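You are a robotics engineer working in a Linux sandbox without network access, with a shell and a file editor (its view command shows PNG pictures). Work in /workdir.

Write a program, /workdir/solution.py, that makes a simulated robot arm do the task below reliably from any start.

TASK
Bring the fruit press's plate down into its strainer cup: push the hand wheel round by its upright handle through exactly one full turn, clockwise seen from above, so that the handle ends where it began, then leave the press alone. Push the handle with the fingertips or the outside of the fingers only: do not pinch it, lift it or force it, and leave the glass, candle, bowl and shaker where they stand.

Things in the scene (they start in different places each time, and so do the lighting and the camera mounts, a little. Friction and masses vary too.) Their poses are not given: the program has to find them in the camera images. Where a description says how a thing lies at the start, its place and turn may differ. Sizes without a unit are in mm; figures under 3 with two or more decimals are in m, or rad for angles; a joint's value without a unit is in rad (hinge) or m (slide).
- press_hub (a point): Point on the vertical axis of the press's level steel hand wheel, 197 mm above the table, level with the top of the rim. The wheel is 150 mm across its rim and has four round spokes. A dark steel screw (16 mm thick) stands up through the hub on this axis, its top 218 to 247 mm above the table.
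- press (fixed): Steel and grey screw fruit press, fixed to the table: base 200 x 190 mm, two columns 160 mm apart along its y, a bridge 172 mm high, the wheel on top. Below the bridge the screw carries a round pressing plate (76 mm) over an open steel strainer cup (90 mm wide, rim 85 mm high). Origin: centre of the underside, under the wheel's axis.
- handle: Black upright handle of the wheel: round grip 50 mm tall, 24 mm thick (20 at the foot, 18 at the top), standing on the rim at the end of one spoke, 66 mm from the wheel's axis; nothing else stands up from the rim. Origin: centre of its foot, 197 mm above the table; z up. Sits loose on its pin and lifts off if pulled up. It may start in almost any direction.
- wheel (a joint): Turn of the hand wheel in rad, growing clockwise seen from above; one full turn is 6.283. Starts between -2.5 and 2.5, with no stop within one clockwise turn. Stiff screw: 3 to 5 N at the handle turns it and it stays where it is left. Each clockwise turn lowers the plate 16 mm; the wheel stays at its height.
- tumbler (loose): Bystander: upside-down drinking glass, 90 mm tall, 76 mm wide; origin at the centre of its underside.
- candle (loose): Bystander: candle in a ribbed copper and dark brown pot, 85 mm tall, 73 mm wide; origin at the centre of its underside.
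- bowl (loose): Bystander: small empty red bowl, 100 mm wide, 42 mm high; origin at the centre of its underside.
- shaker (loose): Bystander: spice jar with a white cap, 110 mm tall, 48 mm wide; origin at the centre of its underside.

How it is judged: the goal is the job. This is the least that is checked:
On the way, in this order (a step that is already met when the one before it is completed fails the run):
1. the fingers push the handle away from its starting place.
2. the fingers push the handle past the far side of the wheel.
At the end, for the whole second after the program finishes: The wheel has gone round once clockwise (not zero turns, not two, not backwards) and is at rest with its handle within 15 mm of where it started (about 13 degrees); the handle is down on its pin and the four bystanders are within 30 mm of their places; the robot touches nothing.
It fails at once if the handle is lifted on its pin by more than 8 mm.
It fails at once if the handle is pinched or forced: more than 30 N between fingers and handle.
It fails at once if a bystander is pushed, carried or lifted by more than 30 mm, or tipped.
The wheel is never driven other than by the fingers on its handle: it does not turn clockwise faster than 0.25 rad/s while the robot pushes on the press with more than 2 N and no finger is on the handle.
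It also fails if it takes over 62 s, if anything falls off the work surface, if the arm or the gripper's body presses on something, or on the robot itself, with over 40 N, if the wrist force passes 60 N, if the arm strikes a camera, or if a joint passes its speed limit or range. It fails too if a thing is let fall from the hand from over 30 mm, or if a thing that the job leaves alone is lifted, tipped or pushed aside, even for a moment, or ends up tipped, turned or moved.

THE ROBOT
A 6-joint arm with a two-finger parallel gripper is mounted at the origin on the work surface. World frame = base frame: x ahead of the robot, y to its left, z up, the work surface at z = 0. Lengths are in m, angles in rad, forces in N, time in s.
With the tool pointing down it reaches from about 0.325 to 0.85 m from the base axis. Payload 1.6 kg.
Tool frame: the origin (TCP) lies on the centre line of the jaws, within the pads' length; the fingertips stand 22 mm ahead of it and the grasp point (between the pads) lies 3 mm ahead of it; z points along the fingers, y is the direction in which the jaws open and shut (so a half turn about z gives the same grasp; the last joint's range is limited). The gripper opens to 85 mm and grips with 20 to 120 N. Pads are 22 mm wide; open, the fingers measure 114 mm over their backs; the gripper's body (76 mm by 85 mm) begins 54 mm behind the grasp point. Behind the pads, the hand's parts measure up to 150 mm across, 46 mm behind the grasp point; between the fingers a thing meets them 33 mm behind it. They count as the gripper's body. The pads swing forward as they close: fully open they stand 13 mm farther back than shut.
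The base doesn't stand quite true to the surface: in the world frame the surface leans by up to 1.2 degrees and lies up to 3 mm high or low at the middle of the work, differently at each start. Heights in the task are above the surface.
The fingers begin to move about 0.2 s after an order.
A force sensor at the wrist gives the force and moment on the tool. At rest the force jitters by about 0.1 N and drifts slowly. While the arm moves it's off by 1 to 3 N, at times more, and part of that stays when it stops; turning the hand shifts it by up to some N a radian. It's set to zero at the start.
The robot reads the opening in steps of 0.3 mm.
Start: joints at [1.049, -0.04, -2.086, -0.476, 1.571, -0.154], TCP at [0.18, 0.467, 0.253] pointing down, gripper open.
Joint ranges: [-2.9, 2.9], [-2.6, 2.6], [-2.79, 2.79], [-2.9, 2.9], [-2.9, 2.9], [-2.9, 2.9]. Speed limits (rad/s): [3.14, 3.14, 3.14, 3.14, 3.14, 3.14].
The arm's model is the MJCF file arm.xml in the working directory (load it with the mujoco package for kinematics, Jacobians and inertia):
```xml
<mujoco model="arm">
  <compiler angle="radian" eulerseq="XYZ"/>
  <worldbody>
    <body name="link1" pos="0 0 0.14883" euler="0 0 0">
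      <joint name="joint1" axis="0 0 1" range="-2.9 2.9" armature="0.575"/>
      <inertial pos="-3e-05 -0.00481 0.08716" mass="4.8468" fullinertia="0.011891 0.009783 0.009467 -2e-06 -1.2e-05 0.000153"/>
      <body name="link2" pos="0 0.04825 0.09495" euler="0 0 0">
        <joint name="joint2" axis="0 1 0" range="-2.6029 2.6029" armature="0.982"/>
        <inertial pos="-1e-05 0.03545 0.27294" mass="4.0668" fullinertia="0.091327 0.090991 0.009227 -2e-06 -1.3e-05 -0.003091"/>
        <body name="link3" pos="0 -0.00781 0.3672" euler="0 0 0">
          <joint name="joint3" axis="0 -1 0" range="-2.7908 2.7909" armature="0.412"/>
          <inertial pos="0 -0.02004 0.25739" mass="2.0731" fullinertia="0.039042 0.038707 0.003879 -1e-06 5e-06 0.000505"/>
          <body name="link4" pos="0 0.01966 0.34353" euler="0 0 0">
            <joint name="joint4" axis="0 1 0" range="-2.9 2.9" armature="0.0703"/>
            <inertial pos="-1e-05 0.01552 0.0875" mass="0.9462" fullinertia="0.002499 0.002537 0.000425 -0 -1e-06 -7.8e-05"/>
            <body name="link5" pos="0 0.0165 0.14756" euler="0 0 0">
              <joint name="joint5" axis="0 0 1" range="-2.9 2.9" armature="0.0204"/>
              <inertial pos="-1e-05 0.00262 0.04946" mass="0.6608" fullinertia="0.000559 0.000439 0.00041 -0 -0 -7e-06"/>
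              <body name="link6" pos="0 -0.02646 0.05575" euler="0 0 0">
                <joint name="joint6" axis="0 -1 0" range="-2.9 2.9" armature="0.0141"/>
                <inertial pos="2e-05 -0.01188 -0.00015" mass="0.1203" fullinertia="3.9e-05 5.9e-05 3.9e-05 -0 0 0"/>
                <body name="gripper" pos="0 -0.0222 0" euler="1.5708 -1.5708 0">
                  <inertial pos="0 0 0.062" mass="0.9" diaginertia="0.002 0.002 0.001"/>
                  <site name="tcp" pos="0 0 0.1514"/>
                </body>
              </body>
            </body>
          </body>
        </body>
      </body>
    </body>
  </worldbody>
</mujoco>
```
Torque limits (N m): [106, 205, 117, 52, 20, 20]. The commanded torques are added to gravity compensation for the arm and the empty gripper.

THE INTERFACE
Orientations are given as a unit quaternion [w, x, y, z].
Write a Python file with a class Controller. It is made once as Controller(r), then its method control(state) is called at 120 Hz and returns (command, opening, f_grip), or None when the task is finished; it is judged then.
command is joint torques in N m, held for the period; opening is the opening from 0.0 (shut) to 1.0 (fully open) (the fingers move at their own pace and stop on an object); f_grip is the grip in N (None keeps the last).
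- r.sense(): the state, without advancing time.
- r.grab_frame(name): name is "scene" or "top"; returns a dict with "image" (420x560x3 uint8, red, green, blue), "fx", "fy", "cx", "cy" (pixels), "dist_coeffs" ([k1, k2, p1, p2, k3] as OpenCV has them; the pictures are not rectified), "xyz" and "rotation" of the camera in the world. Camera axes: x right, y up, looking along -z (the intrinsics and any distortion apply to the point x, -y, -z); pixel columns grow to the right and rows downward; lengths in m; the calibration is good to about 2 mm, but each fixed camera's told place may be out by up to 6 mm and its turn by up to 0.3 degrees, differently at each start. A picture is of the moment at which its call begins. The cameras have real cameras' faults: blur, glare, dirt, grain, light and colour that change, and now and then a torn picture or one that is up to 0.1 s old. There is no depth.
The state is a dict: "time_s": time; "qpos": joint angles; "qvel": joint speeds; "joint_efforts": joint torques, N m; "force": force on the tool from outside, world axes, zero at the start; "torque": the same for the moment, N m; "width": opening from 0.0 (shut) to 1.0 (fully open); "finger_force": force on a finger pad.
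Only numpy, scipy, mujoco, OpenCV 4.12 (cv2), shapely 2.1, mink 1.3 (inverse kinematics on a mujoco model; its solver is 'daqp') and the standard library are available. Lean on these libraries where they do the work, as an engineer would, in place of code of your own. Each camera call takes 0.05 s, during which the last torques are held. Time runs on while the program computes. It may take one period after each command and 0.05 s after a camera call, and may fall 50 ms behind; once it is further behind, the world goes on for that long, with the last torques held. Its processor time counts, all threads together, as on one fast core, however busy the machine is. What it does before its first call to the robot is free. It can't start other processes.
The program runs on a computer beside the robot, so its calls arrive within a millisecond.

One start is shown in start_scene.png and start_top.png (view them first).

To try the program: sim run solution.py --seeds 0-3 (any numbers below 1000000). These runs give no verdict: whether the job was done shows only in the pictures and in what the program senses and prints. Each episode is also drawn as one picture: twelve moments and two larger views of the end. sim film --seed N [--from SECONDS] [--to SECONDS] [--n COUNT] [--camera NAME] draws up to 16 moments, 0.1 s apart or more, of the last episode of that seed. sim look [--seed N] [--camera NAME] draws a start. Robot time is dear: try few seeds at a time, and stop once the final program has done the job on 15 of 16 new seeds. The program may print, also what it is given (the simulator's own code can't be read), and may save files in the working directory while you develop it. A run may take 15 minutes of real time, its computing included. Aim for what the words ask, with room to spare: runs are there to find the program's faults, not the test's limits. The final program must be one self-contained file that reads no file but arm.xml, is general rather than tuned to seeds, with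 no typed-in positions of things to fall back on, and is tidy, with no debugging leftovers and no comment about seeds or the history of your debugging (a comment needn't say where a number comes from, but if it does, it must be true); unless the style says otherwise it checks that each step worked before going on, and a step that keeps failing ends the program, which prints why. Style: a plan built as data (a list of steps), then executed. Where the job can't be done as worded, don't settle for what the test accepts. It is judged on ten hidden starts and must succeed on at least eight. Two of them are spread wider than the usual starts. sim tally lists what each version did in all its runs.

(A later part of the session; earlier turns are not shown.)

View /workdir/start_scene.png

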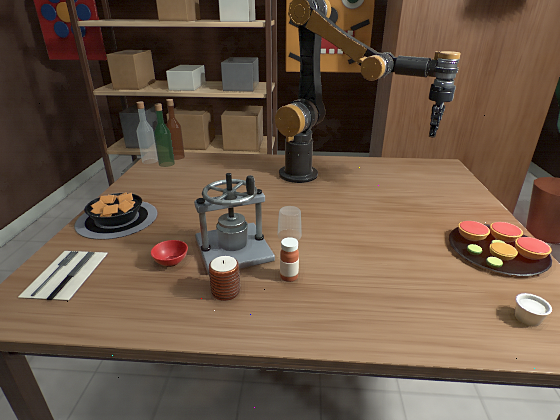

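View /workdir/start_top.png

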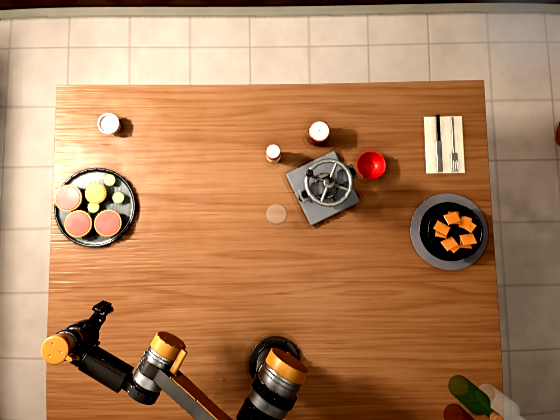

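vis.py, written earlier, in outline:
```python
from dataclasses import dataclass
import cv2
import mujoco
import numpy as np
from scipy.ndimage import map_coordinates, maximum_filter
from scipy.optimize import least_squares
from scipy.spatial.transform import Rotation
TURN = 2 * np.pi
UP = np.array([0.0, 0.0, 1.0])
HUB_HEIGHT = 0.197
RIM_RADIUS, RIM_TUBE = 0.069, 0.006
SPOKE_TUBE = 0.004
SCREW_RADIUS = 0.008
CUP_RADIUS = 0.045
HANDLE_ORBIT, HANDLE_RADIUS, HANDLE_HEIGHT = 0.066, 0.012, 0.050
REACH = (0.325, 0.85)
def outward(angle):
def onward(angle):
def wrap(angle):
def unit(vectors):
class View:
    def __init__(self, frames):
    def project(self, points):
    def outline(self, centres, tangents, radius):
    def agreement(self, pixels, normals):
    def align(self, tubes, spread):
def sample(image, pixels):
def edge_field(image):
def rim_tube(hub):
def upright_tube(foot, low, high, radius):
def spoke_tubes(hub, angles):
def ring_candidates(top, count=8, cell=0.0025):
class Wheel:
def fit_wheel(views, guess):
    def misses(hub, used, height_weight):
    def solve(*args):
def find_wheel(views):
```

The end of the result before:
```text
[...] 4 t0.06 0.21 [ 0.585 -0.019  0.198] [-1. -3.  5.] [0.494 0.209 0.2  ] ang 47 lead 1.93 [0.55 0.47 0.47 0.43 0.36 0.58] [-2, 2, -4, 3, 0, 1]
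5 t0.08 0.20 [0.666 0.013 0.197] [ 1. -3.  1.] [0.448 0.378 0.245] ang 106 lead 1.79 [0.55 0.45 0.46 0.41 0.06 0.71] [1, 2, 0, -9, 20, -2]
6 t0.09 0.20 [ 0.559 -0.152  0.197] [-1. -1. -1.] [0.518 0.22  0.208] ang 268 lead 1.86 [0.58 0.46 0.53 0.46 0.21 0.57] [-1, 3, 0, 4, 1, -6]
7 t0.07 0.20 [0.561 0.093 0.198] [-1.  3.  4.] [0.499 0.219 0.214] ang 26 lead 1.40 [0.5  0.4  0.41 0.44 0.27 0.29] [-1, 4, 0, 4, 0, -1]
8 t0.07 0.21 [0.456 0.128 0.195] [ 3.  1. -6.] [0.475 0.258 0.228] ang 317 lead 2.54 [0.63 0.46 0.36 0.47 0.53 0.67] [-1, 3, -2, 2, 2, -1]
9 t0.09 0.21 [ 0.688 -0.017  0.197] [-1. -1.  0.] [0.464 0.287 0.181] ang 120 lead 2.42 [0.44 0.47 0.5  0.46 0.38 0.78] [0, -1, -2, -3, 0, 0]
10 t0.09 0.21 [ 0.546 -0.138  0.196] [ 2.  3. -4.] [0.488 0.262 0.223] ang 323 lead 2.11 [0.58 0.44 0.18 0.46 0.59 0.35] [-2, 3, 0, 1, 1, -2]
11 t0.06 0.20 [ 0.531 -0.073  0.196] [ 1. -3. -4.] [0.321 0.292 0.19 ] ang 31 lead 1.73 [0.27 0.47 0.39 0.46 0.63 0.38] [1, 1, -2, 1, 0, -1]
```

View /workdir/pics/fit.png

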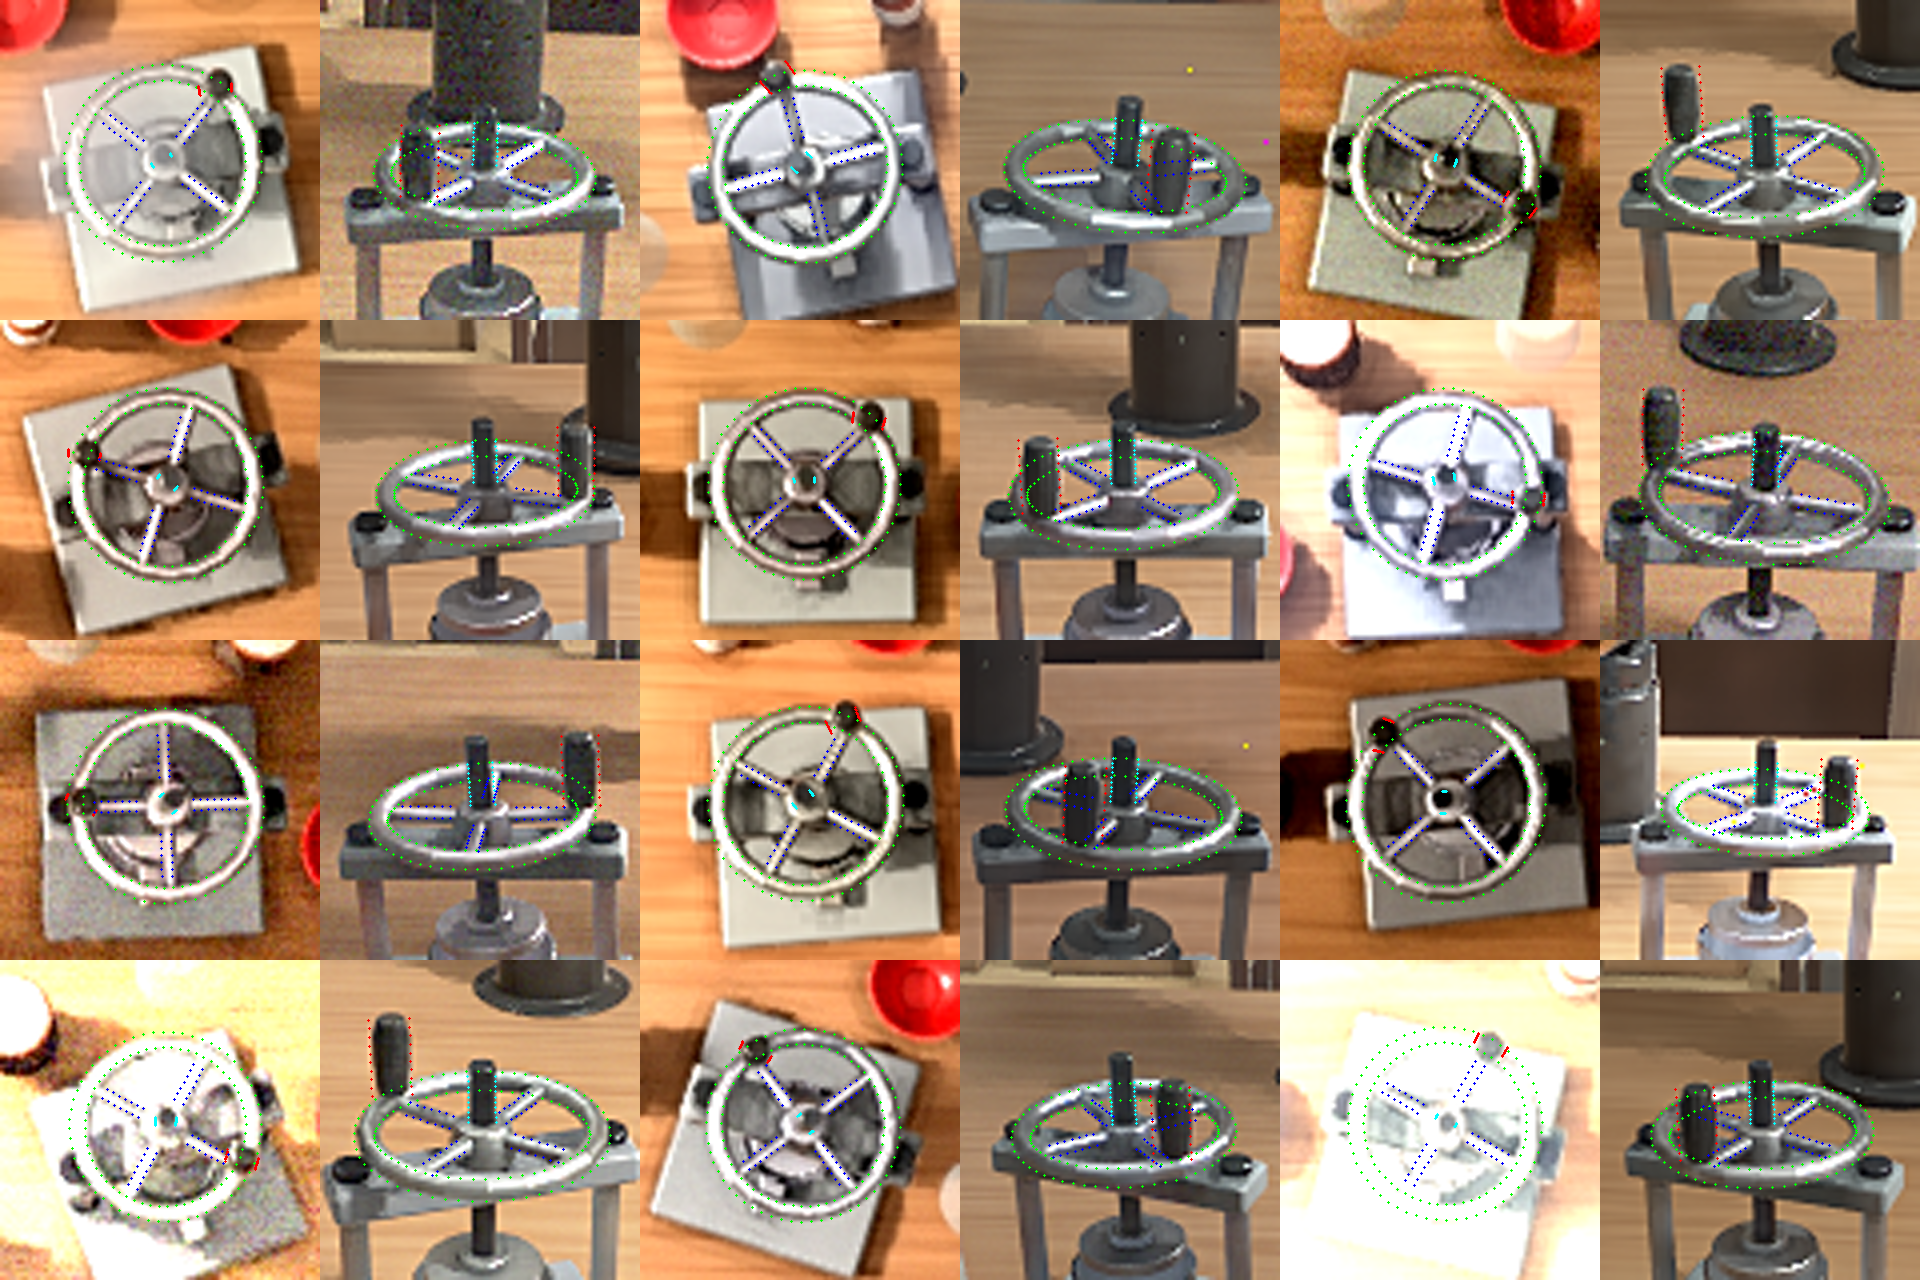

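```bash
cd /workdir; cat > tg.py <<'E'
import pickle,vis
from vis import *
np.set_printoptions(precision=2,suppress=True,linewidth=200)
D=[]
for i in range(12):
    fr=pickle.load(open(f'data/s{i}.pkl','rb'));V=[View([f for n,f in fr[k::2]]) for k in (0,1)];D.append((V,find_wheel(V)))
for R in (.065,.066,.067,.068,.069,.070):
  for t in (.004,.005,.006,.007):
    vis.RIM_RADIUS,vis.RIM_TUBE=R,t
    s=np.array([[V[k].align([rim_tube(w.seen_hubs[k])],2)[1] for k in (0,1)] for V,w in D])
    print(R,t,s.mean(0),s.min(0))
E
python tg.py
```

```text
0.065 0.004 [0.52 0.44] [0.2  0.39]
0.065 0.005 [0.5 0.4] [0.19 0.35]
0.065 0.006 [0.48 0.37] [0.2  0.33]
0.065 0.007 [0.42 0.34] [0.19 0.3 ]
0.066 0.004 [0.55 0.46] [0.19 0.39]
0.066 0.005 [0.54 0.42] [0.21 0.37]
0.066 0.006 [0.5  0.39] [0.22 0.33]
0.066 0.007 [0.46 0.36] [0.21 0.31]
0.067 0.004 [0.6  0.48] [0.18 0.4 ]
0.067 0.005 [0.58 0.43] [0.23 0.38]
0.067 0.006 [0.54 0.4 ] [0.24 0.34]
0.067 0.007 [0.47 0.38] [0.23 0.33]
0.068 0.004 [0.6  0.49] [0.19 0.42]
0.068 0.005 [0.59 0.43] [0.21 0.38]
0.068 0.006 [0.55 0.4 ] [0.23 0.35]
0.068 0.007 [0.48 0.38] [0.23 0.33]
0.069 0.004 [0.56 0.48] [0.21 0.44]
0.069 0.005 [0.57 0.42] [0.19 0.4 ]
0.069 0.006 [0.54 0.39] [0.21 0.35]
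0.069 0.007 [0.48 0.37] [0.23 0.31]
0.07 0.004 [0.52 0.46] [0.2  0.41]
0.07 0.005 [0.51 0.41] [0.2  0.36]
0.07 0.006 [0.5  0.37] [0.18 0.32]
0.07 0.007 [0.46 0.35] [0.2  0.29]
```

```bash
cd /workdir; ls; sed -i 's/^RIM_RADIUS, RIM_TUBE = .*/RIM_RADIUS, RIM_TUBE = 0.068, 0.005/' vis.py
cat > mot.py <<'E'


# ---------------------------------------------------------------- moving

class Arm:
    """Kinematics and a joint servo. Positions are those of the shut fingertips."""

    def __init__(self):
        self.model = mujoco.MjModel.from_xml_path("arm.xml")
        self.data = mujoco.MjData(self.model)
        self.configuration = mink.Configuration(self.model)
        self.task = mink.FrameTask("tcp", "site", position_cost=1.0, orientation_cost=0.3, lm_damping=0.1)
        self.inertia = np.zeros((6, 6))
        self.integral = np.zeros(6)
        self.force = np.zeros(3)
        self.time = 0.0

    def update(self, state):
        self.time, self.width = state["time_s"], state["width"]
        self.force = self.force + 0.25 * (state["force"] - self.force)
        self.data.qpos[:], self.data.qvel[:] = state["qpos"], state["qvel"]
        mujoco.mj_forward(self.model, self.data)
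        for row, axis in zip(self.inertia, np.eye(6)):
            mujoco.mj_mulM(self.model, self.data, row, axis)
        tcp = self.data.site("tcp")
        self.tip = tcp.xpos + TIP_AHEAD * tcp.xmat.reshape(3, 3)[:, 2]

    def solve(self, tip, angle, near):
        """Joints near the given ones with the fingers pointing down and their backs facing along the rim."""
        self.configuration.update(near)
        jaws = self.configuration.get_transform_frame_to_world("tcp", "site").rotation().as_matrix()[:, 1]
        jaws = onward(angle) * (1 if jaws @ onward(angle) > 0 else -1)
        rotation = mink.SO3.from_matrix(np.column_stack([np.cross(jaws, -UP), jaws, -UP]))
        self.task.set_target(mink.SE3.from_rotation_and_translation(rotation, tip + TIP_AHEAD * UP))
        for _ in range(60):
            step = mink.solve_ik(self.configuration, [self.task], 1.0, "daqp", limits=[])
            self.configuration.integrate_inplace(step, 1.0)
            if np.linalg.norm(self.task.compute_error(self.configuration)) < 1e-5:
                return self.configuration.q
        raise StepFailed("the pose is out of reach")

    def torque(self, joints, speeds):
        error = joints - self.data.qpos
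        self.integral = np.clip(self.integral + 5.0 * error * PERIOD, -INTEGRAL_LIMIT, INTEGRAL_LIMIT)
        return self.inertia @ (BANDWIDTH ** 2 * (error + self.integral) + 1.5 * BANDWIDTH * (speeds - self.data.qvel))
E
cat > exp_tail.py <<'E'
import mink,pickle
PERIOD=1/120;TIP_AHEAD=.022;BANDWIDTH=35.;INTEGRAL_LIMIT=np.array([.005,.005,.008,.02,.05,.05])
class StepFailed(Exception):pass
def ease(s): return s**3*(10-15*s+6*s*s)
class Controller:
    def __init__(s,r):
        s.r=r;s.arm=Arm();s.q=np.array(r.sense()['qpos']);s.g=s.run();s.log=[];s.ph=0;s.fr={}
    def control(s,st):
        dt=max(st['time_s']-s.arm.time,PERIOD); s.arm.update(st);q=s.q;s.limp=False
        try: next(s.g)
        except StopIteration:
            pickle.dump((s.log,s.fr,s.w.hub,s.a),open('data/exp_%d.pkl'%round(np.degrees(s.a)),'wb'));return None
        tau=s.arm.torque(s.q,(s.q-q)/dt)*(not s.limp)
        s.log.append(np.r_[st['time_s'],s.ph,s.q,st['qpos'],s.arm.tip,st['force'],st['torque'],tau])
        return tau,0.,20.
    def go(s,f,T):
        s.ph+=1;t=s.arm.time
        while s.arm.time<t+T+.2:
            s.q=f(min((s.arm.time-t)/T,1)); yield
            if np.linalg.norm(s.arm.force)>20: print('force',s.ph); return
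    def jt(s,q):
        q0=s.q; yield from s.go(lambda u:q0+ease(u)*(q-q0),max(1,np.max(np.abs(q-q0)/[.6,.6,.6,1,1,1.2])))
    def look(s):
        s.limp=True;yield
        V=[View([s.r.grab_frame(n) for _ in range(5)]) for n in('top','scene')]
        return V
    def run(s):
        V=yield from s.look();s.w=w=find_wheel(V);a,_=find_handle(V,w);s.a=a;print(w.hub,a);yield
        A=s.arm
        P=lambda a,back,h:w.hub+.066*outward(a)-back*onward(a)+h*UP
        y=A.data.site('tcp').xmat.reshape(3,3)[:,1];a0=np.arctan2(-y[1],y[0])-np.pi/2
        home=A.solve(A.tip+.08*UP,a0,s.q);yield from s.jt(home)
        for k in range(3):
            b=a+k*TURN/3;e=b+TURN/3
            q=A.solve(P(b,.05,.085),b,s.q);q[5]=(q[5]+2.75)%np.pi-2.75
            yield from s.jt(q)
            yield from s.go(lambda u:A.solve(P(b,.05,.085-.065*ease(u)),b,s.q),1.3)
            yield from s.go(lambda u:A.solve(P(b,.05-.04*u,.02),b,s.q),2.7)
            s.fr[k]=[s.r.grab_frame('scene')]
            yield
            yield from s.go(lambda u:A.solve(P(b+ease(u)*TURN/3,.01+.012*ease(u),.02),b+ease(u)*TURN/3,s.q),4)
            print(s.q)
            yield from s.go(lambda u:A.solve(P(e,.022+.02*ease(u),.02),e,s.q),.6)
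            yield from s.go(lambda u:A.solve(P(e,.042,.02+.065*ease(u)),e,s.q),.8)
        yield from s.jt(home)
        V=yield from s.look();print(find_handle(V,w))
E
cat vis.py mot.py exp_tail.py > exp.py; sim run exp.py --seeds 0-1; ls data
```

```text
arm.xml
cap.py
data
pics
start_scene.png
start_top.png
tg.py
tv.py
v.py
vis.py
seed 0: stopped at 8.77 s: the force at the wrist passed 60 N (8.77 s, 0.4 s of it while the program computed)
  peaks (forces smoothed over 0.04 s; joint_speed as a share of its limit): {'wrist_N': 92.51, 'joint_speed': 0.73}
  printed:
    [0.52940848 0.01355653 0.20038452] 0.6806784082777885
seed 1: stopped at 8.12 s: joint 4 passed its speed limit (8.12 s, 0.39 s of it while the program computed)
  peaks (forces smoothed over 0.04 s; joint_speed as a share of its limit): {'wrist_N': 44.95, 'joint_speed': 1.16}
  printed:
    [0.60336038 0.15825558 0.19515244] 6.03883921190038
seed 0 drawn, picture: /workdir/pics/film_14_0.png
seed 1 drawn, picture: /workdir/pics/film_14_1.png
2 run
s0.pkl
s1.pkl
s10.pkl
s11.pkl
s2.pkl
s3.pkl
s4.pkl
s5.pkl
s6.pkl
s7.pkl
s8.pkl
s9.pkl
```

View /workdir/pics/film_14_0.png

```bash
cd /workdir; python -c "import matplotlib; print(matplotlib.__version__)"; sed 's/^            s.fr\[k\]=.*/            return/' exp_tail.py | cat vis.py mot.py - > exp.py; sim run exp.py --seeds 0; python - <<'E'
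import pickle,numpy as np
np.set_printoptions(precision=2,suppress=True,linewidth=220)
L=np.array(pickle.load(open('data/exp_39.pkl','rb'))[0])
for r in list(L[:45])+list(L[45::30])+list(L[-25:]): print('%.3f'%r[0],int(r[1]),(r[2:8]-r[8:14])*1e3,r[17:20],r[23:29])
E
```

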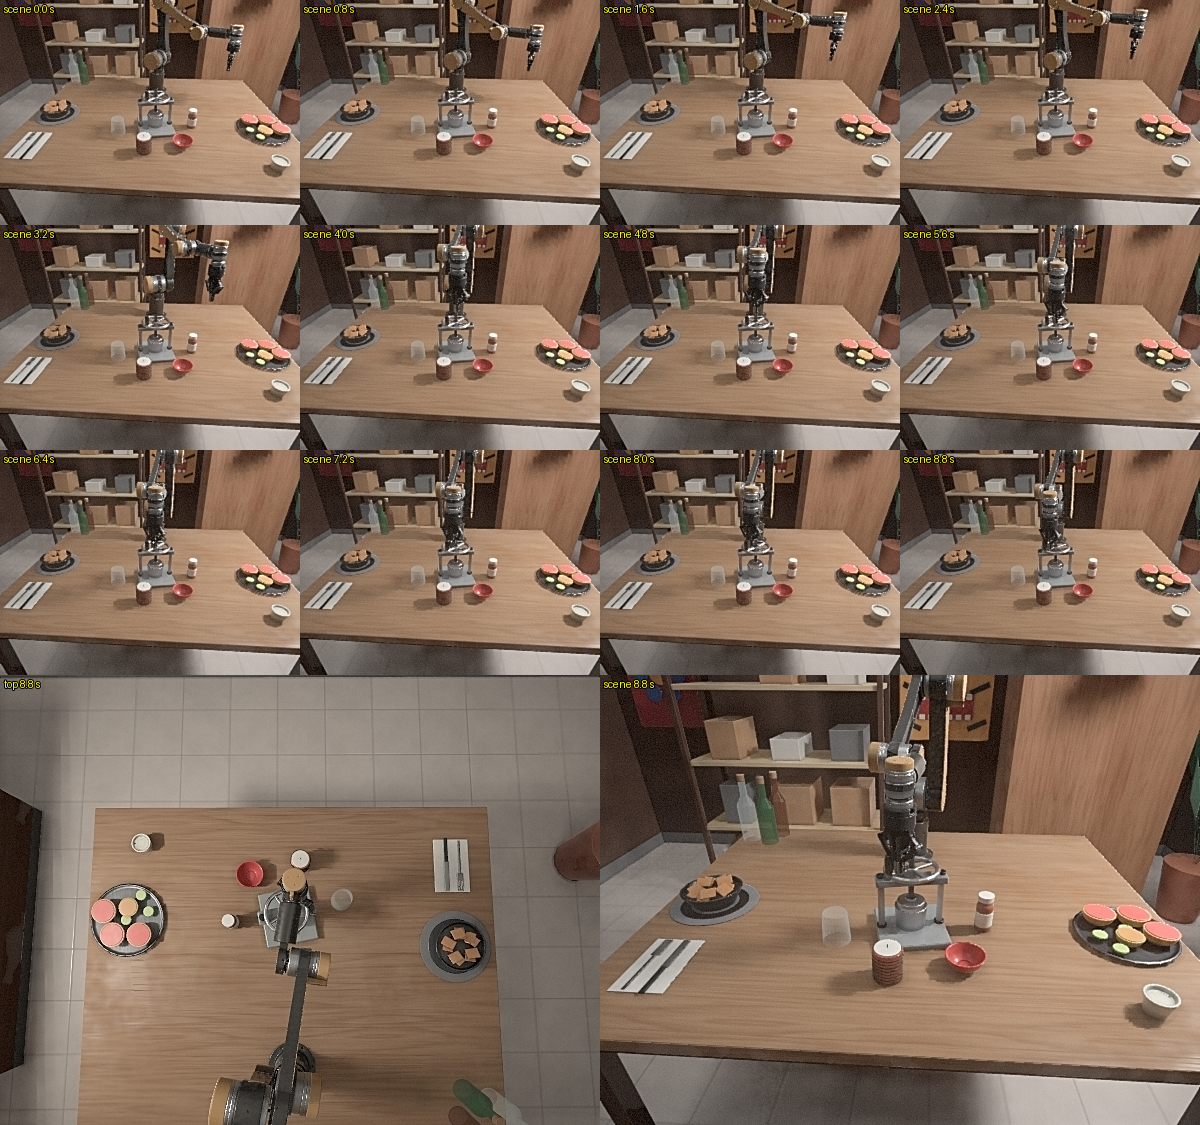

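```text
seed 0: ran (10.04 s, 0.4 s of it while the program computed)
  peaks (forces smoothed over 0.04 s; joint_speed as a share of its limit): {'wrist_N': 19.07, 'joint_speed': 0.73}
  printed:
    [0.52940848 0.01355653 0.20038452] 0.6806784082777885
seed 0 drawn, picture: /workdir/pics/film_15_0.png
1 run
0.000 0 [0. 0. 0. 0. 0. 0.] [0. 0. 0.] [-0.  0.  0. -0.  0.  0.]
0.008 0 [-0.   -0.01  0.03 -0.02 -0.01 -0.01] [-0.13 -0.11 -0.08] [ 0.05 -0.07  0.08 -0.02  0.    0.  ]
0.917 1 [-0.02  0.01  0.01  0.    0.01 -0.01] [ 0.02 -0.07 -0.12] [ 0.02  0.11 -0.02  0.02  0.   -0.  ]
0.925 1 [-0.02  0.    0.01  0.    0.01 -0.01] [-0.03 -0.13 -0.21] [-0.09 -0.07  0.03 -0.   -0.   -0.  ]
0.933 1 [-0.01 -0.01  0.02  0.01 -0.   -0.  ] [-0.06 -0.1  -0.3 ] [ 0.04 -0.06  0.03  0.    0.   -0.  ]
0.942 1 [-0.02 -0.02  0.04  0.03  0.   -0.  ] [-0.12 -0.39 -0.1 ] [ 0.   -0.26  0.22 -0.02 -0.    0.  ]
0.950 1 [-0.02 -0.04  0.08  0.08  0.01 -0.01] [-0.06 -0.34 -0.07] [-0.08 -0.45  0.43 -0.04 -0.   -0.  ]
0.958 1 [-0.02 -0.06  0.13  0.16 -0.01 -0.01] [-0.13 -0.13  0.03] [-0.03 -0.79  0.66 -0.07 -0.   -0.  ]
0.967 1 [-0.01 -0.1   0.21  0.28  0.   -0.01] [-0.09 -0.32 -0.09] [ 0.06 -1.09  0.94 -0.07  0.   -0.  ]
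0.975 1 [-0.02 -0.16  0.32  0.44  0.   -0.01] [-0.01 -0.13 -0.19] [ 0.05 -1.58  1.35 -0.1   0.    0.  ]
0.983 1 [-0.02 -0.23  0.45  0.65  0.   -0.01] [-0.04 -0.16 -0.14] [-0.   -2.1   1.84 -0.14 -0.   -0.  ]
0.992 1 [-0.02 -0.33  0.64  0.93  0.   -0.01] [ 0.01 -0.14 -0.09] [ 0.02 -2.93  2.47 -0.21 -0.   -0.  ]
1.000 1 [-0.02 -0.44  0.86  1.25 -0.   -0.01] [ 0.01 -0.15 -0.21] [ 0.08 -3.61  3.12 -0.24  0.    0.  ]
1.008 1 [-0.02 -0.58  1.13  1.64 -0.   -0.01] [ 0.03 -0.15 -0.23] [ 0.04 -4.63  3.95 -0.3  -0.01  0.  ]
1.017 1 [-0.02 -0.74  1.43  2.08 -0.   -0.  ] [-0.12 -0.45 -0.44] [ 0.2  -5.5   4.25 -0.28  0.   -0.  ]
1.025 1 [-0.03 -0.93  1.71  2.58 -0.   -0.01] [ 0.37 -0.14 -0.94] [ 0.19 -6.19  4.84 -0.26  0.    0.  ]
1.033 1 [-0.02 -1.13  1.99  3.18 -0.   -0.01] [-0.02 -0.02 -0.68] [ 0.13 -6.96  5.16 -0.2  -0.    0.  ]
1.042 1 [-0.02 -1.3   2.25  3.87 -0.   -0.01] [-0.08 -0.05 -0.83] [ 0.15 -7.13  5.3  -0.05 -0.    0.  ]
1.050 1 [-0.02 -1.45  2.47  4.65 -0.01 -0.01] [-0.23 -0.24 -1.13] [ 0.22 -7.14  5.2   0.16 -0.01 -0.  ]
1.058 1 [-0.03 -1.59  2.67  5.52  0.   -0.01] [-0.27  0.23 -1.25] [ 0.22 -7.13  5.14  0.4  -0.    0.  ]
1.067 1 [-0.02 -1.68  2.85  6.48 -0.   -0.01] [-0.28  0.75 -1.08] [ 0.28 -6.97  5.    0.66 -0.   -0.  ]
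1.075 1 [-0.02 -1.75  3.01  7.49 -0.01 -0.01] [-0.26  0.62 -0.85] [ 0.3  -7.01  4.86  0.88 -0.   -0.  ]
1.083 1 [-0.02 -1.79  3.13  8.47 -0.   -0.01] [-0.24  0.84 -0.47] [ 0.19 -6.43  4.65  1.08 -0.   -0.  ]
1.092 1 [-0.02 -1.82  3.24  9.35 -0.01 -0.01] [-0.19  0.13 -0.52] [ 0.32 -6.67  4.7   1.15 -0.    0.  ]
1.100 1 [-0.02 -1.82  3.3  10.06 -0.   -0.01] [ 0.05  0.06 -0.78] [ 0.26 -6.17  4.4   1.27 -0.   -0.  ]
1.108 1 [-0.01 -1.8   3.33 10.57 -0.    0.  ] [ 0.17  0.51 -0.63] [ 0.29 -6.36  4.71  1.2   0.    0.  ]
1.117 1 [-0.02 -1.76  3.34 10.92  0.   -0.01] [-0.58  0.63 -0.58] [ 0.17 -6.02  4.3   1.3  -0.   -0.  ]
1.125 1 [-0.03 -1.72  3.31 11.08 -0.   -0.01] [-0.14  0.62 -0.58] [ 0.14 -6.19  4.63  1.18 -0.01 -0.  ]
1.133 1 [-0.02 -1.65  3.24 11.11  0.   -0.01] [ 0.42  0.64 -0.73] [ 0.16 -5.72  4.21  1.28 -0.01 -0.  ]
1.142 1 [-0.02 -1.6   3.19 11.03  0.   -0.  ] [ 0.16  0.58 -0.45] [ 0.23 -6.3   4.7   1.13 -0.    0.  ]
1.150 1 [-0.02 -1.54  3.11 10.86 -0.   -0.01] [ 0.41  0.13 -0.65] [ 0.19 -5.67  4.08  1.28 -0.01  0.  ]
1.158 1 [-0.03 -1.47  3.01 10.6  -0.01 -0.01] [ 0.31  0.2  -0.62] [ 0.26 -6.28  4.75  1.08 -0.   -0.  ]
1.167 1 [-0.02 -1.42  2.91 10.33 -0.   -0.01] [ 0.3  -0.11 -1.14] [ 0.23 -5.8   4.13  1.26 -0.   -0.  ]
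1.175 1 [-0.03 -1.36  2.8   9.96  0.   -0.01] [ 0.05 -0.55 -0.58] [ 0.31 -6.48  4.99  1.01  0.    0.  ]
1.183 1 [-0.03 -1.28  2.69  9.58  0.   -0.01] [ 0.25 -0.37 -0.69] [ 0.18 -5.65  3.98  1.26 -0.01 -0.  ]
1.192 1 [-0.03 -1.21  2.58  9.21  0.   -0.01] [ 0.2  -0.02 -0.76] [ 0.26 -6.63  5.08  0.96  0.   -0.  ]
1.200 1 [-0.03 -1.15  2.46  8.83  0.   -0.01] [ 0.76  0.91 -1.14] [ 0.21 -5.39  3.75  1.32 -0.   -0.  ]
1.208 1 [-0.03 -1.08  2.33  8.42  0.   -0.01] [ 0.8   1.06 -1.03] [ 0.24 -6.57  5.15  0.93 -0.   -0.  ]
1.217 1 [-0.03 -1.01  2.24  8.06  0.01 -0.02] [ 0.85  0.36 -1.5 ] [ 0.2  -5.05  3.54  1.4  -0.   -0.  ]
1.225 1 [-0.03 -0.95  2.1   7.66  0.01 -0.01] [ 0.33  0.2  -0.65] [ 0.23 -6.66  5.26  0.9  -0.    0.  ]
1.233 1 [-0.02 -0.88  1.99  7.3   0.01 -0.01] [-0.05  0.35 -0.9 ] [ 0.26 -4.96  3.33  1.44 -0.   -0.  ]
1.242 1 [-0.02 -0.83  1.89  6.93  0.01 -0.02] [-0.74  0.75 -0.76] [ 0.14 -6.88  5.49  0.84 -0.01 -0.  ]
1.250 1 [-0.03 -0.77  1.78  6.6   0.   -0.02] [-0.44  0.09 -0.66] [ 0.16 -4.75  3.05  1.52 -0.01 -0.  ]
1.258 1 [-0.02 -0.71  1.65  6.22  0.01 -0.02] [-0.56  0.17 -0.63] [ 0.23 -6.93  5.56  0.8  -0.   -0.  ]
1.267 1 [-0.02 -0.67  1.57  5.95  0.   -0.01] [-0.53  0.25 -0.74] [ 0.21 -4.28  2.65  1.65 -0.   -0.  ]
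1.275 1 [-0.03 -0.62  1.44  5.59  0.   -0.02] [-0.63  0.07 -0.43] [ 0.23 -7.18  5.79  0.73 -0.   -0.  ]
1.525 1 [-0.16  0.47 -1.3  -2.53 -1.56 -0.02] [0.29 2.59 2.98] [  0.03 -44.94  45.62 -11.63  -0.1   -0.  ]
1.775 1 [-0.12  0.59 -1.61 -5.57 -1.59 -0.03] [ 3.44  7.33 -0.64] [  0.11 -60.09  59.3  -16.34  -0.2   -0.  ]
2.025 1 [ 0.07  0.28 -0.83 -2.9  -1.58 -0.03] [2.53 4.37 0.44] [ -0.03 -56.29  56.09 -15.63  -0.28  -0.  ]
2.275 2 [-1.15  0.33 -0.08 -0.82 -0.48 -8.94] [2.28 5.06 0.94] [ -1.82 -56.29  57.42 -15.92  -0.34  -0.33]
2.525 2 [ -0.86   0.65   0.56  -0.15   1.46 -12.68] [ 1.04  5.68 -0.48] [ -2.89 -60.24  62.78 -17.17  -0.31  -0.65]
2.775 2 [-0.22  0.34  0.79  0.94  2.04 -8.1 ] [ 8.27  9.55 -3.96] [ -2.66 -73.67  74.33 -20.02  -0.2   -0.86]
3.025 2 [ 0.31 -0.22  0.49  1.04  2.98 -4.62] [7.41 3.16 7.5 ] [   0.58 -138.68  130.93  -37.57    0.01   -0.96]
3.275 2 [0.95 1.09 9.97 9.29 1.75 0.46] [11.4   2.7   2.85] [   2.95 -157.85  151.27  -39.54    0.19   -0.92]
3.525 2 [ 0.76  0.42 13.83  4.86  4.5   5.07] [12.19 -1.57  0.08] [   6.31 -173.24  159.34  -40.98    0.53   -0.74]
3.775 2 [ 0.37 -0.42 12.67  3.69 -1.19  7.72] [10.11 -3.57  4.27] [   7.74 -183.97  159.27  -41.93    0.45   -0.5 ]
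4.025 2 [ -0.64  -2.74  -3.41 -11.69  -2.62   6.14] [ 9.33 -2.73  3.22] [   6.95 -191.49  141.94  -42.43    0.26   -0.33]
4.275 2 [ -1.05  -3.98 -17.95 -23.77  -0.29   4.31] [ 9.87 -6.09  0.63] [   6.63 -196.89  123.15  -43.56    0.21   -0.24]
4.525 3 [  0.4   -1.16 -17.14 -10.8   -2.86   4.06] [ 9.16 -3.01  3.76] [   6.47 -188.51  114.64  -41.98   -0.02   -0.14]
4.775 3 [  1.46  -0.56 -17.27 -12.33  -1.1    3.82] [ 7.82 -4.43  4.86] [   7.82 -184.08  112.41  -41.83    0.01   -0.06]
5.025 3 [  0.56   0.28 -15.26 -11.2   -0.36   3.65] [ 7.88 -3.39  4.76] [   4.82 -178.67  113.09  -41.77   -0.07    0.03]
5.275 3 [  0.05   0.24 -11.94  -6.35  -1.05   3.52] [ 6.66 -4.02  4.47] [   2.58 -175.82  115.22  -41.51   -0.15    0.11]
5.525 3 [ 0.21 -0.13 -9.85 -1.96  0.32  3.43] [ 6.22 -3.44  5.03] [   1.74 -174.33  116.    -41.06   -0.13    0.19]
5.775 3 [-0.05  0.05 -9.51 -1.26  2.15  3.34] [ 5.35 -7.22  5.67] [   0.74 -172.59  115.43  -40.8    -0.03    0.27]
6.025 4 [-0.59 -0.06 -9.52 -0.98  2.31 -0.52] [ 5.83 -2.52  5.93] [  -0.13 -171.38  114.69  -40.52   -0.09    0.22]
6.275 4 [-0.06  0.05 -8.85 -0.3   1.74 -5.76] [ 5.37 -3.19  4.81] [   1.44 -170.15  114.97  -40.42   -0.01    0.05]
6.525 4 [ -0.2    0.08  -8.14   0.13   2.1  -11.04] [ 5.04 -3.88  4.86] [   1.18 -167.68  114.94  -40.17    0.05   -0.24]
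6.775 4 [-0.17  0.05 -7.56  0.15  1.03 -5.96] [ 5.42 -3.51  4.53] [   0.81 -165.59  114.76  -39.92    0.04   -0.35]
7.025 4 [-0.11  0.09 -6.85  0.19  0.4  -0.91] [ 5.67 -3.6   4.49] [   0.96 -163.96  115.12  -39.8     0.05   -0.34]
7.275 4 [-0.01  0.1  -6.25  0.18  0.55 -0.16] [ 5.56 -3.42  3.94] [   0.84 -161.89  115.19  -39.58    0.06   -0.34]
7.525 4 [-0.01  0.07 -5.67  0.15 -0.5  -0.02] [ 5.7  -2.99  4.14] [   0.35 -159.81  114.94  -39.33    0.01   -0.34]
7.775 4 [-0.23 -0.3  -5.77  1.87 -3.64  0.78] [ 7.39 -3.74  2.4 ] [  -0.5  -157.89  112.5   -38.51   -0.22   -0.31]
8.025 4 [-0.01  0.04 -5.16  0.16 -2.66  0.13] [ 6.77 -3.48  1.8 ] [  -1.05 -156.85  113.55  -38.65   -0.38   -0.32]
8.275 4 [-0.05  0.13 -4.55 -0.19 -0.5  -0.16] [ 6.39 -3.12  2.36] [  -1.23 -154.73  113.62  -38.52   -0.39   -0.32]
8.525 4 [-0.06  0.1  -4.04 -0.1   0.52 -0.28] [ 5.58 -2.68  2.31] [  -1.48 -152.93  113.71  -38.35   -0.36   -0.33]
8.533 4 [ 0.02  0.09 -3.35  0.91  0.4  -0.19] [-9.14  5.69 -1.54] [  -4.04  151.77 -143.01   39.82   -0.39   -0.32]
8.542 4 [-0.05  0.1  -4.   -0.09  0.52 -0.28] [ 6.03 -2.82  2.14] [  -1.32 -153.11  113.79  -38.38   -0.35   -0.33]
8.550 4 [ 0.23  0.28 -3.07  0.96  0.42 -0.  ] [-8.87  4.99 -1.5 ] [  -2.11  154.1  -141.98   39.82   -0.31   -0.3 ]
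8.558 4 [ 0.28  0.46 -3.5   0.05  0.61  0.04] [ 5.27 -4.52  2.66] [  -0.29 -151.79  115.38  -38.49   -0.3    -0.31]
8.567 4 [ 0.47  0.59 -2.63  1.04  0.42  0.21] [-9.67  5.08 -1.88] [  -2.76  153.02 -142.41   39.8    -0.34   -0.31]
8.575 4 [ 0.38  0.56 -3.29  0.07  0.77 -0.22] [ 4.24 -5.05  3.73] [  -0.31 -151.26  114.81  -38.45   -0.29   -0.32]
8.583 4 [ 0.46  0.53 -2.59  0.95  0.34  0.26] [-11.1    6.52  -1.38] [  -2.6   152.36 -142.66   39.69   -0.35   -0.31]
8.592 4 [ 0.35  0.55 -3.19 -0.17  0.59 -0.03] [ 5.25 -4.63  1.69] [  -1.25 -152.94  115.39  -38.73   -0.34   -0.32]
8.600 4 [ 0.44  0.55 -2.51  0.52  0.22  0.31] [-10.55   5.94  -3.24] [  -2.65  152.25 -142.44   39.42   -0.35   -0.31]
8.608 4 [ 0.36  0.51 -3.22 -0.5   0.36 -0.64] [ 5.48 -4.39  2.  ] [  -1.2  -152.22  115.14  -38.62   -0.34   -0.33]
8.617 4 [ 0.46  0.46 -2.56  0.45  0.2   0.3 ] [-10.95   4.64  -1.65] [  -2.52  152.41 -143.05   39.74   -0.33   -0.31]
8.625 4 [ 0.38  0.47 -3.27 -0.55  0.34 -0.95] [ 6.03 -4.15  1.26] [  -1.17 -152.59  114.83  -38.6    -0.34   -0.34]
8.633 4 [ 0.47  0.46 -2.65  0.4   0.18  0.25] [-10.64   4.43  -1.77] [  -2.35  152.33 -143.1    39.73   -0.34   -0.31]
8.642 4 [ 0.37  0.43 -3.4  -0.55  0.4  -2.03] [ 5.29 -5.18  2.6 ] [  -0.98 -151.28  113.76  -38.35   -0.33   -0.36]
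8.650 4 [ 0.47  0.42 -2.8   0.29  0.17 -0.95] [-11.8    4.82  -0.99] [  -2.33  151.5  -142.37   39.45   -0.34   -0.34]
8.658 4 [ 0.37  0.41 -3.47 -0.67  0.45 -1.58] [ 5.51 -5.2   2.31] [  -1.   -150.67  113.51  -38.24   -0.33   -0.35]
8.667 4 [ 0.48  0.41 -2.81  0.18  0.11  0.31] [-11.79   5.62  -1.05] [  -2.3   151.09 -141.69   39.25   -0.34   -0.31]
8.675 4 [ 0.38  0.4  -3.43 -0.73  0.35 -1.19] [ 5.74 -4.61  2.25] [  -0.93 -150.43  113.91  -38.23   -0.33   -0.34]
8.683 4 [ 0.47  0.39 -2.7   0.22  0.06  0.25] [-11.85   5.57  -0.53] [  -2.23  151.15 -141.52   39.33   -0.34   -0.32]
8.692 4 [ 0.37  0.39 -3.3  -0.68  0.27 -0.68] [ 5.48 -4.02  2.35] [  -0.92 -150.85  114.45  -38.32   -0.33   -0.33]
8.700 4 [ 0.46  0.39 -2.56  0.32  0.02  0.29] [-11.98   5.33   0.22] [  -2.11  151.46 -141.85   39.45   -0.34   -0.31]
8.708 4 [ 0.38  0.38 -3.19 -0.57  0.21 -2.08] [ 5.71 -4.42  3.08] [  -0.77 -151.31  114.75  -38.41   -0.32   -0.36]
8.717 4 [ 0.47  0.38 -2.47  0.44 -0.03 -0.68] [-11.65   5.49   0.71] [  -2.07  152.08 -142.2    39.59   -0.34   -0.34]
8.725 4 [ 0.39  0.36 -3.13 -0.49  0.18 -1.18] [ 6.24 -3.6   2.66] [  -0.73 -151.68  114.79  -38.47   -0.32   -0.35]
8.733 4 [ 0.47  0.36 -2.46  0.46 -0.05  0.4 ] [-11.12   5.88   0.12] [  -1.99  152.17 -142.53   39.61   -0.34   -0.31]
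Traceback (most recent call last):
  File "<string>", line 1, in <module>
    import matplotlib; print(matplotlib.__version__)
    ^^^^^^^^^^^^^^^^^
ModuleNotFoundError: No module named 'matplotlib'
```

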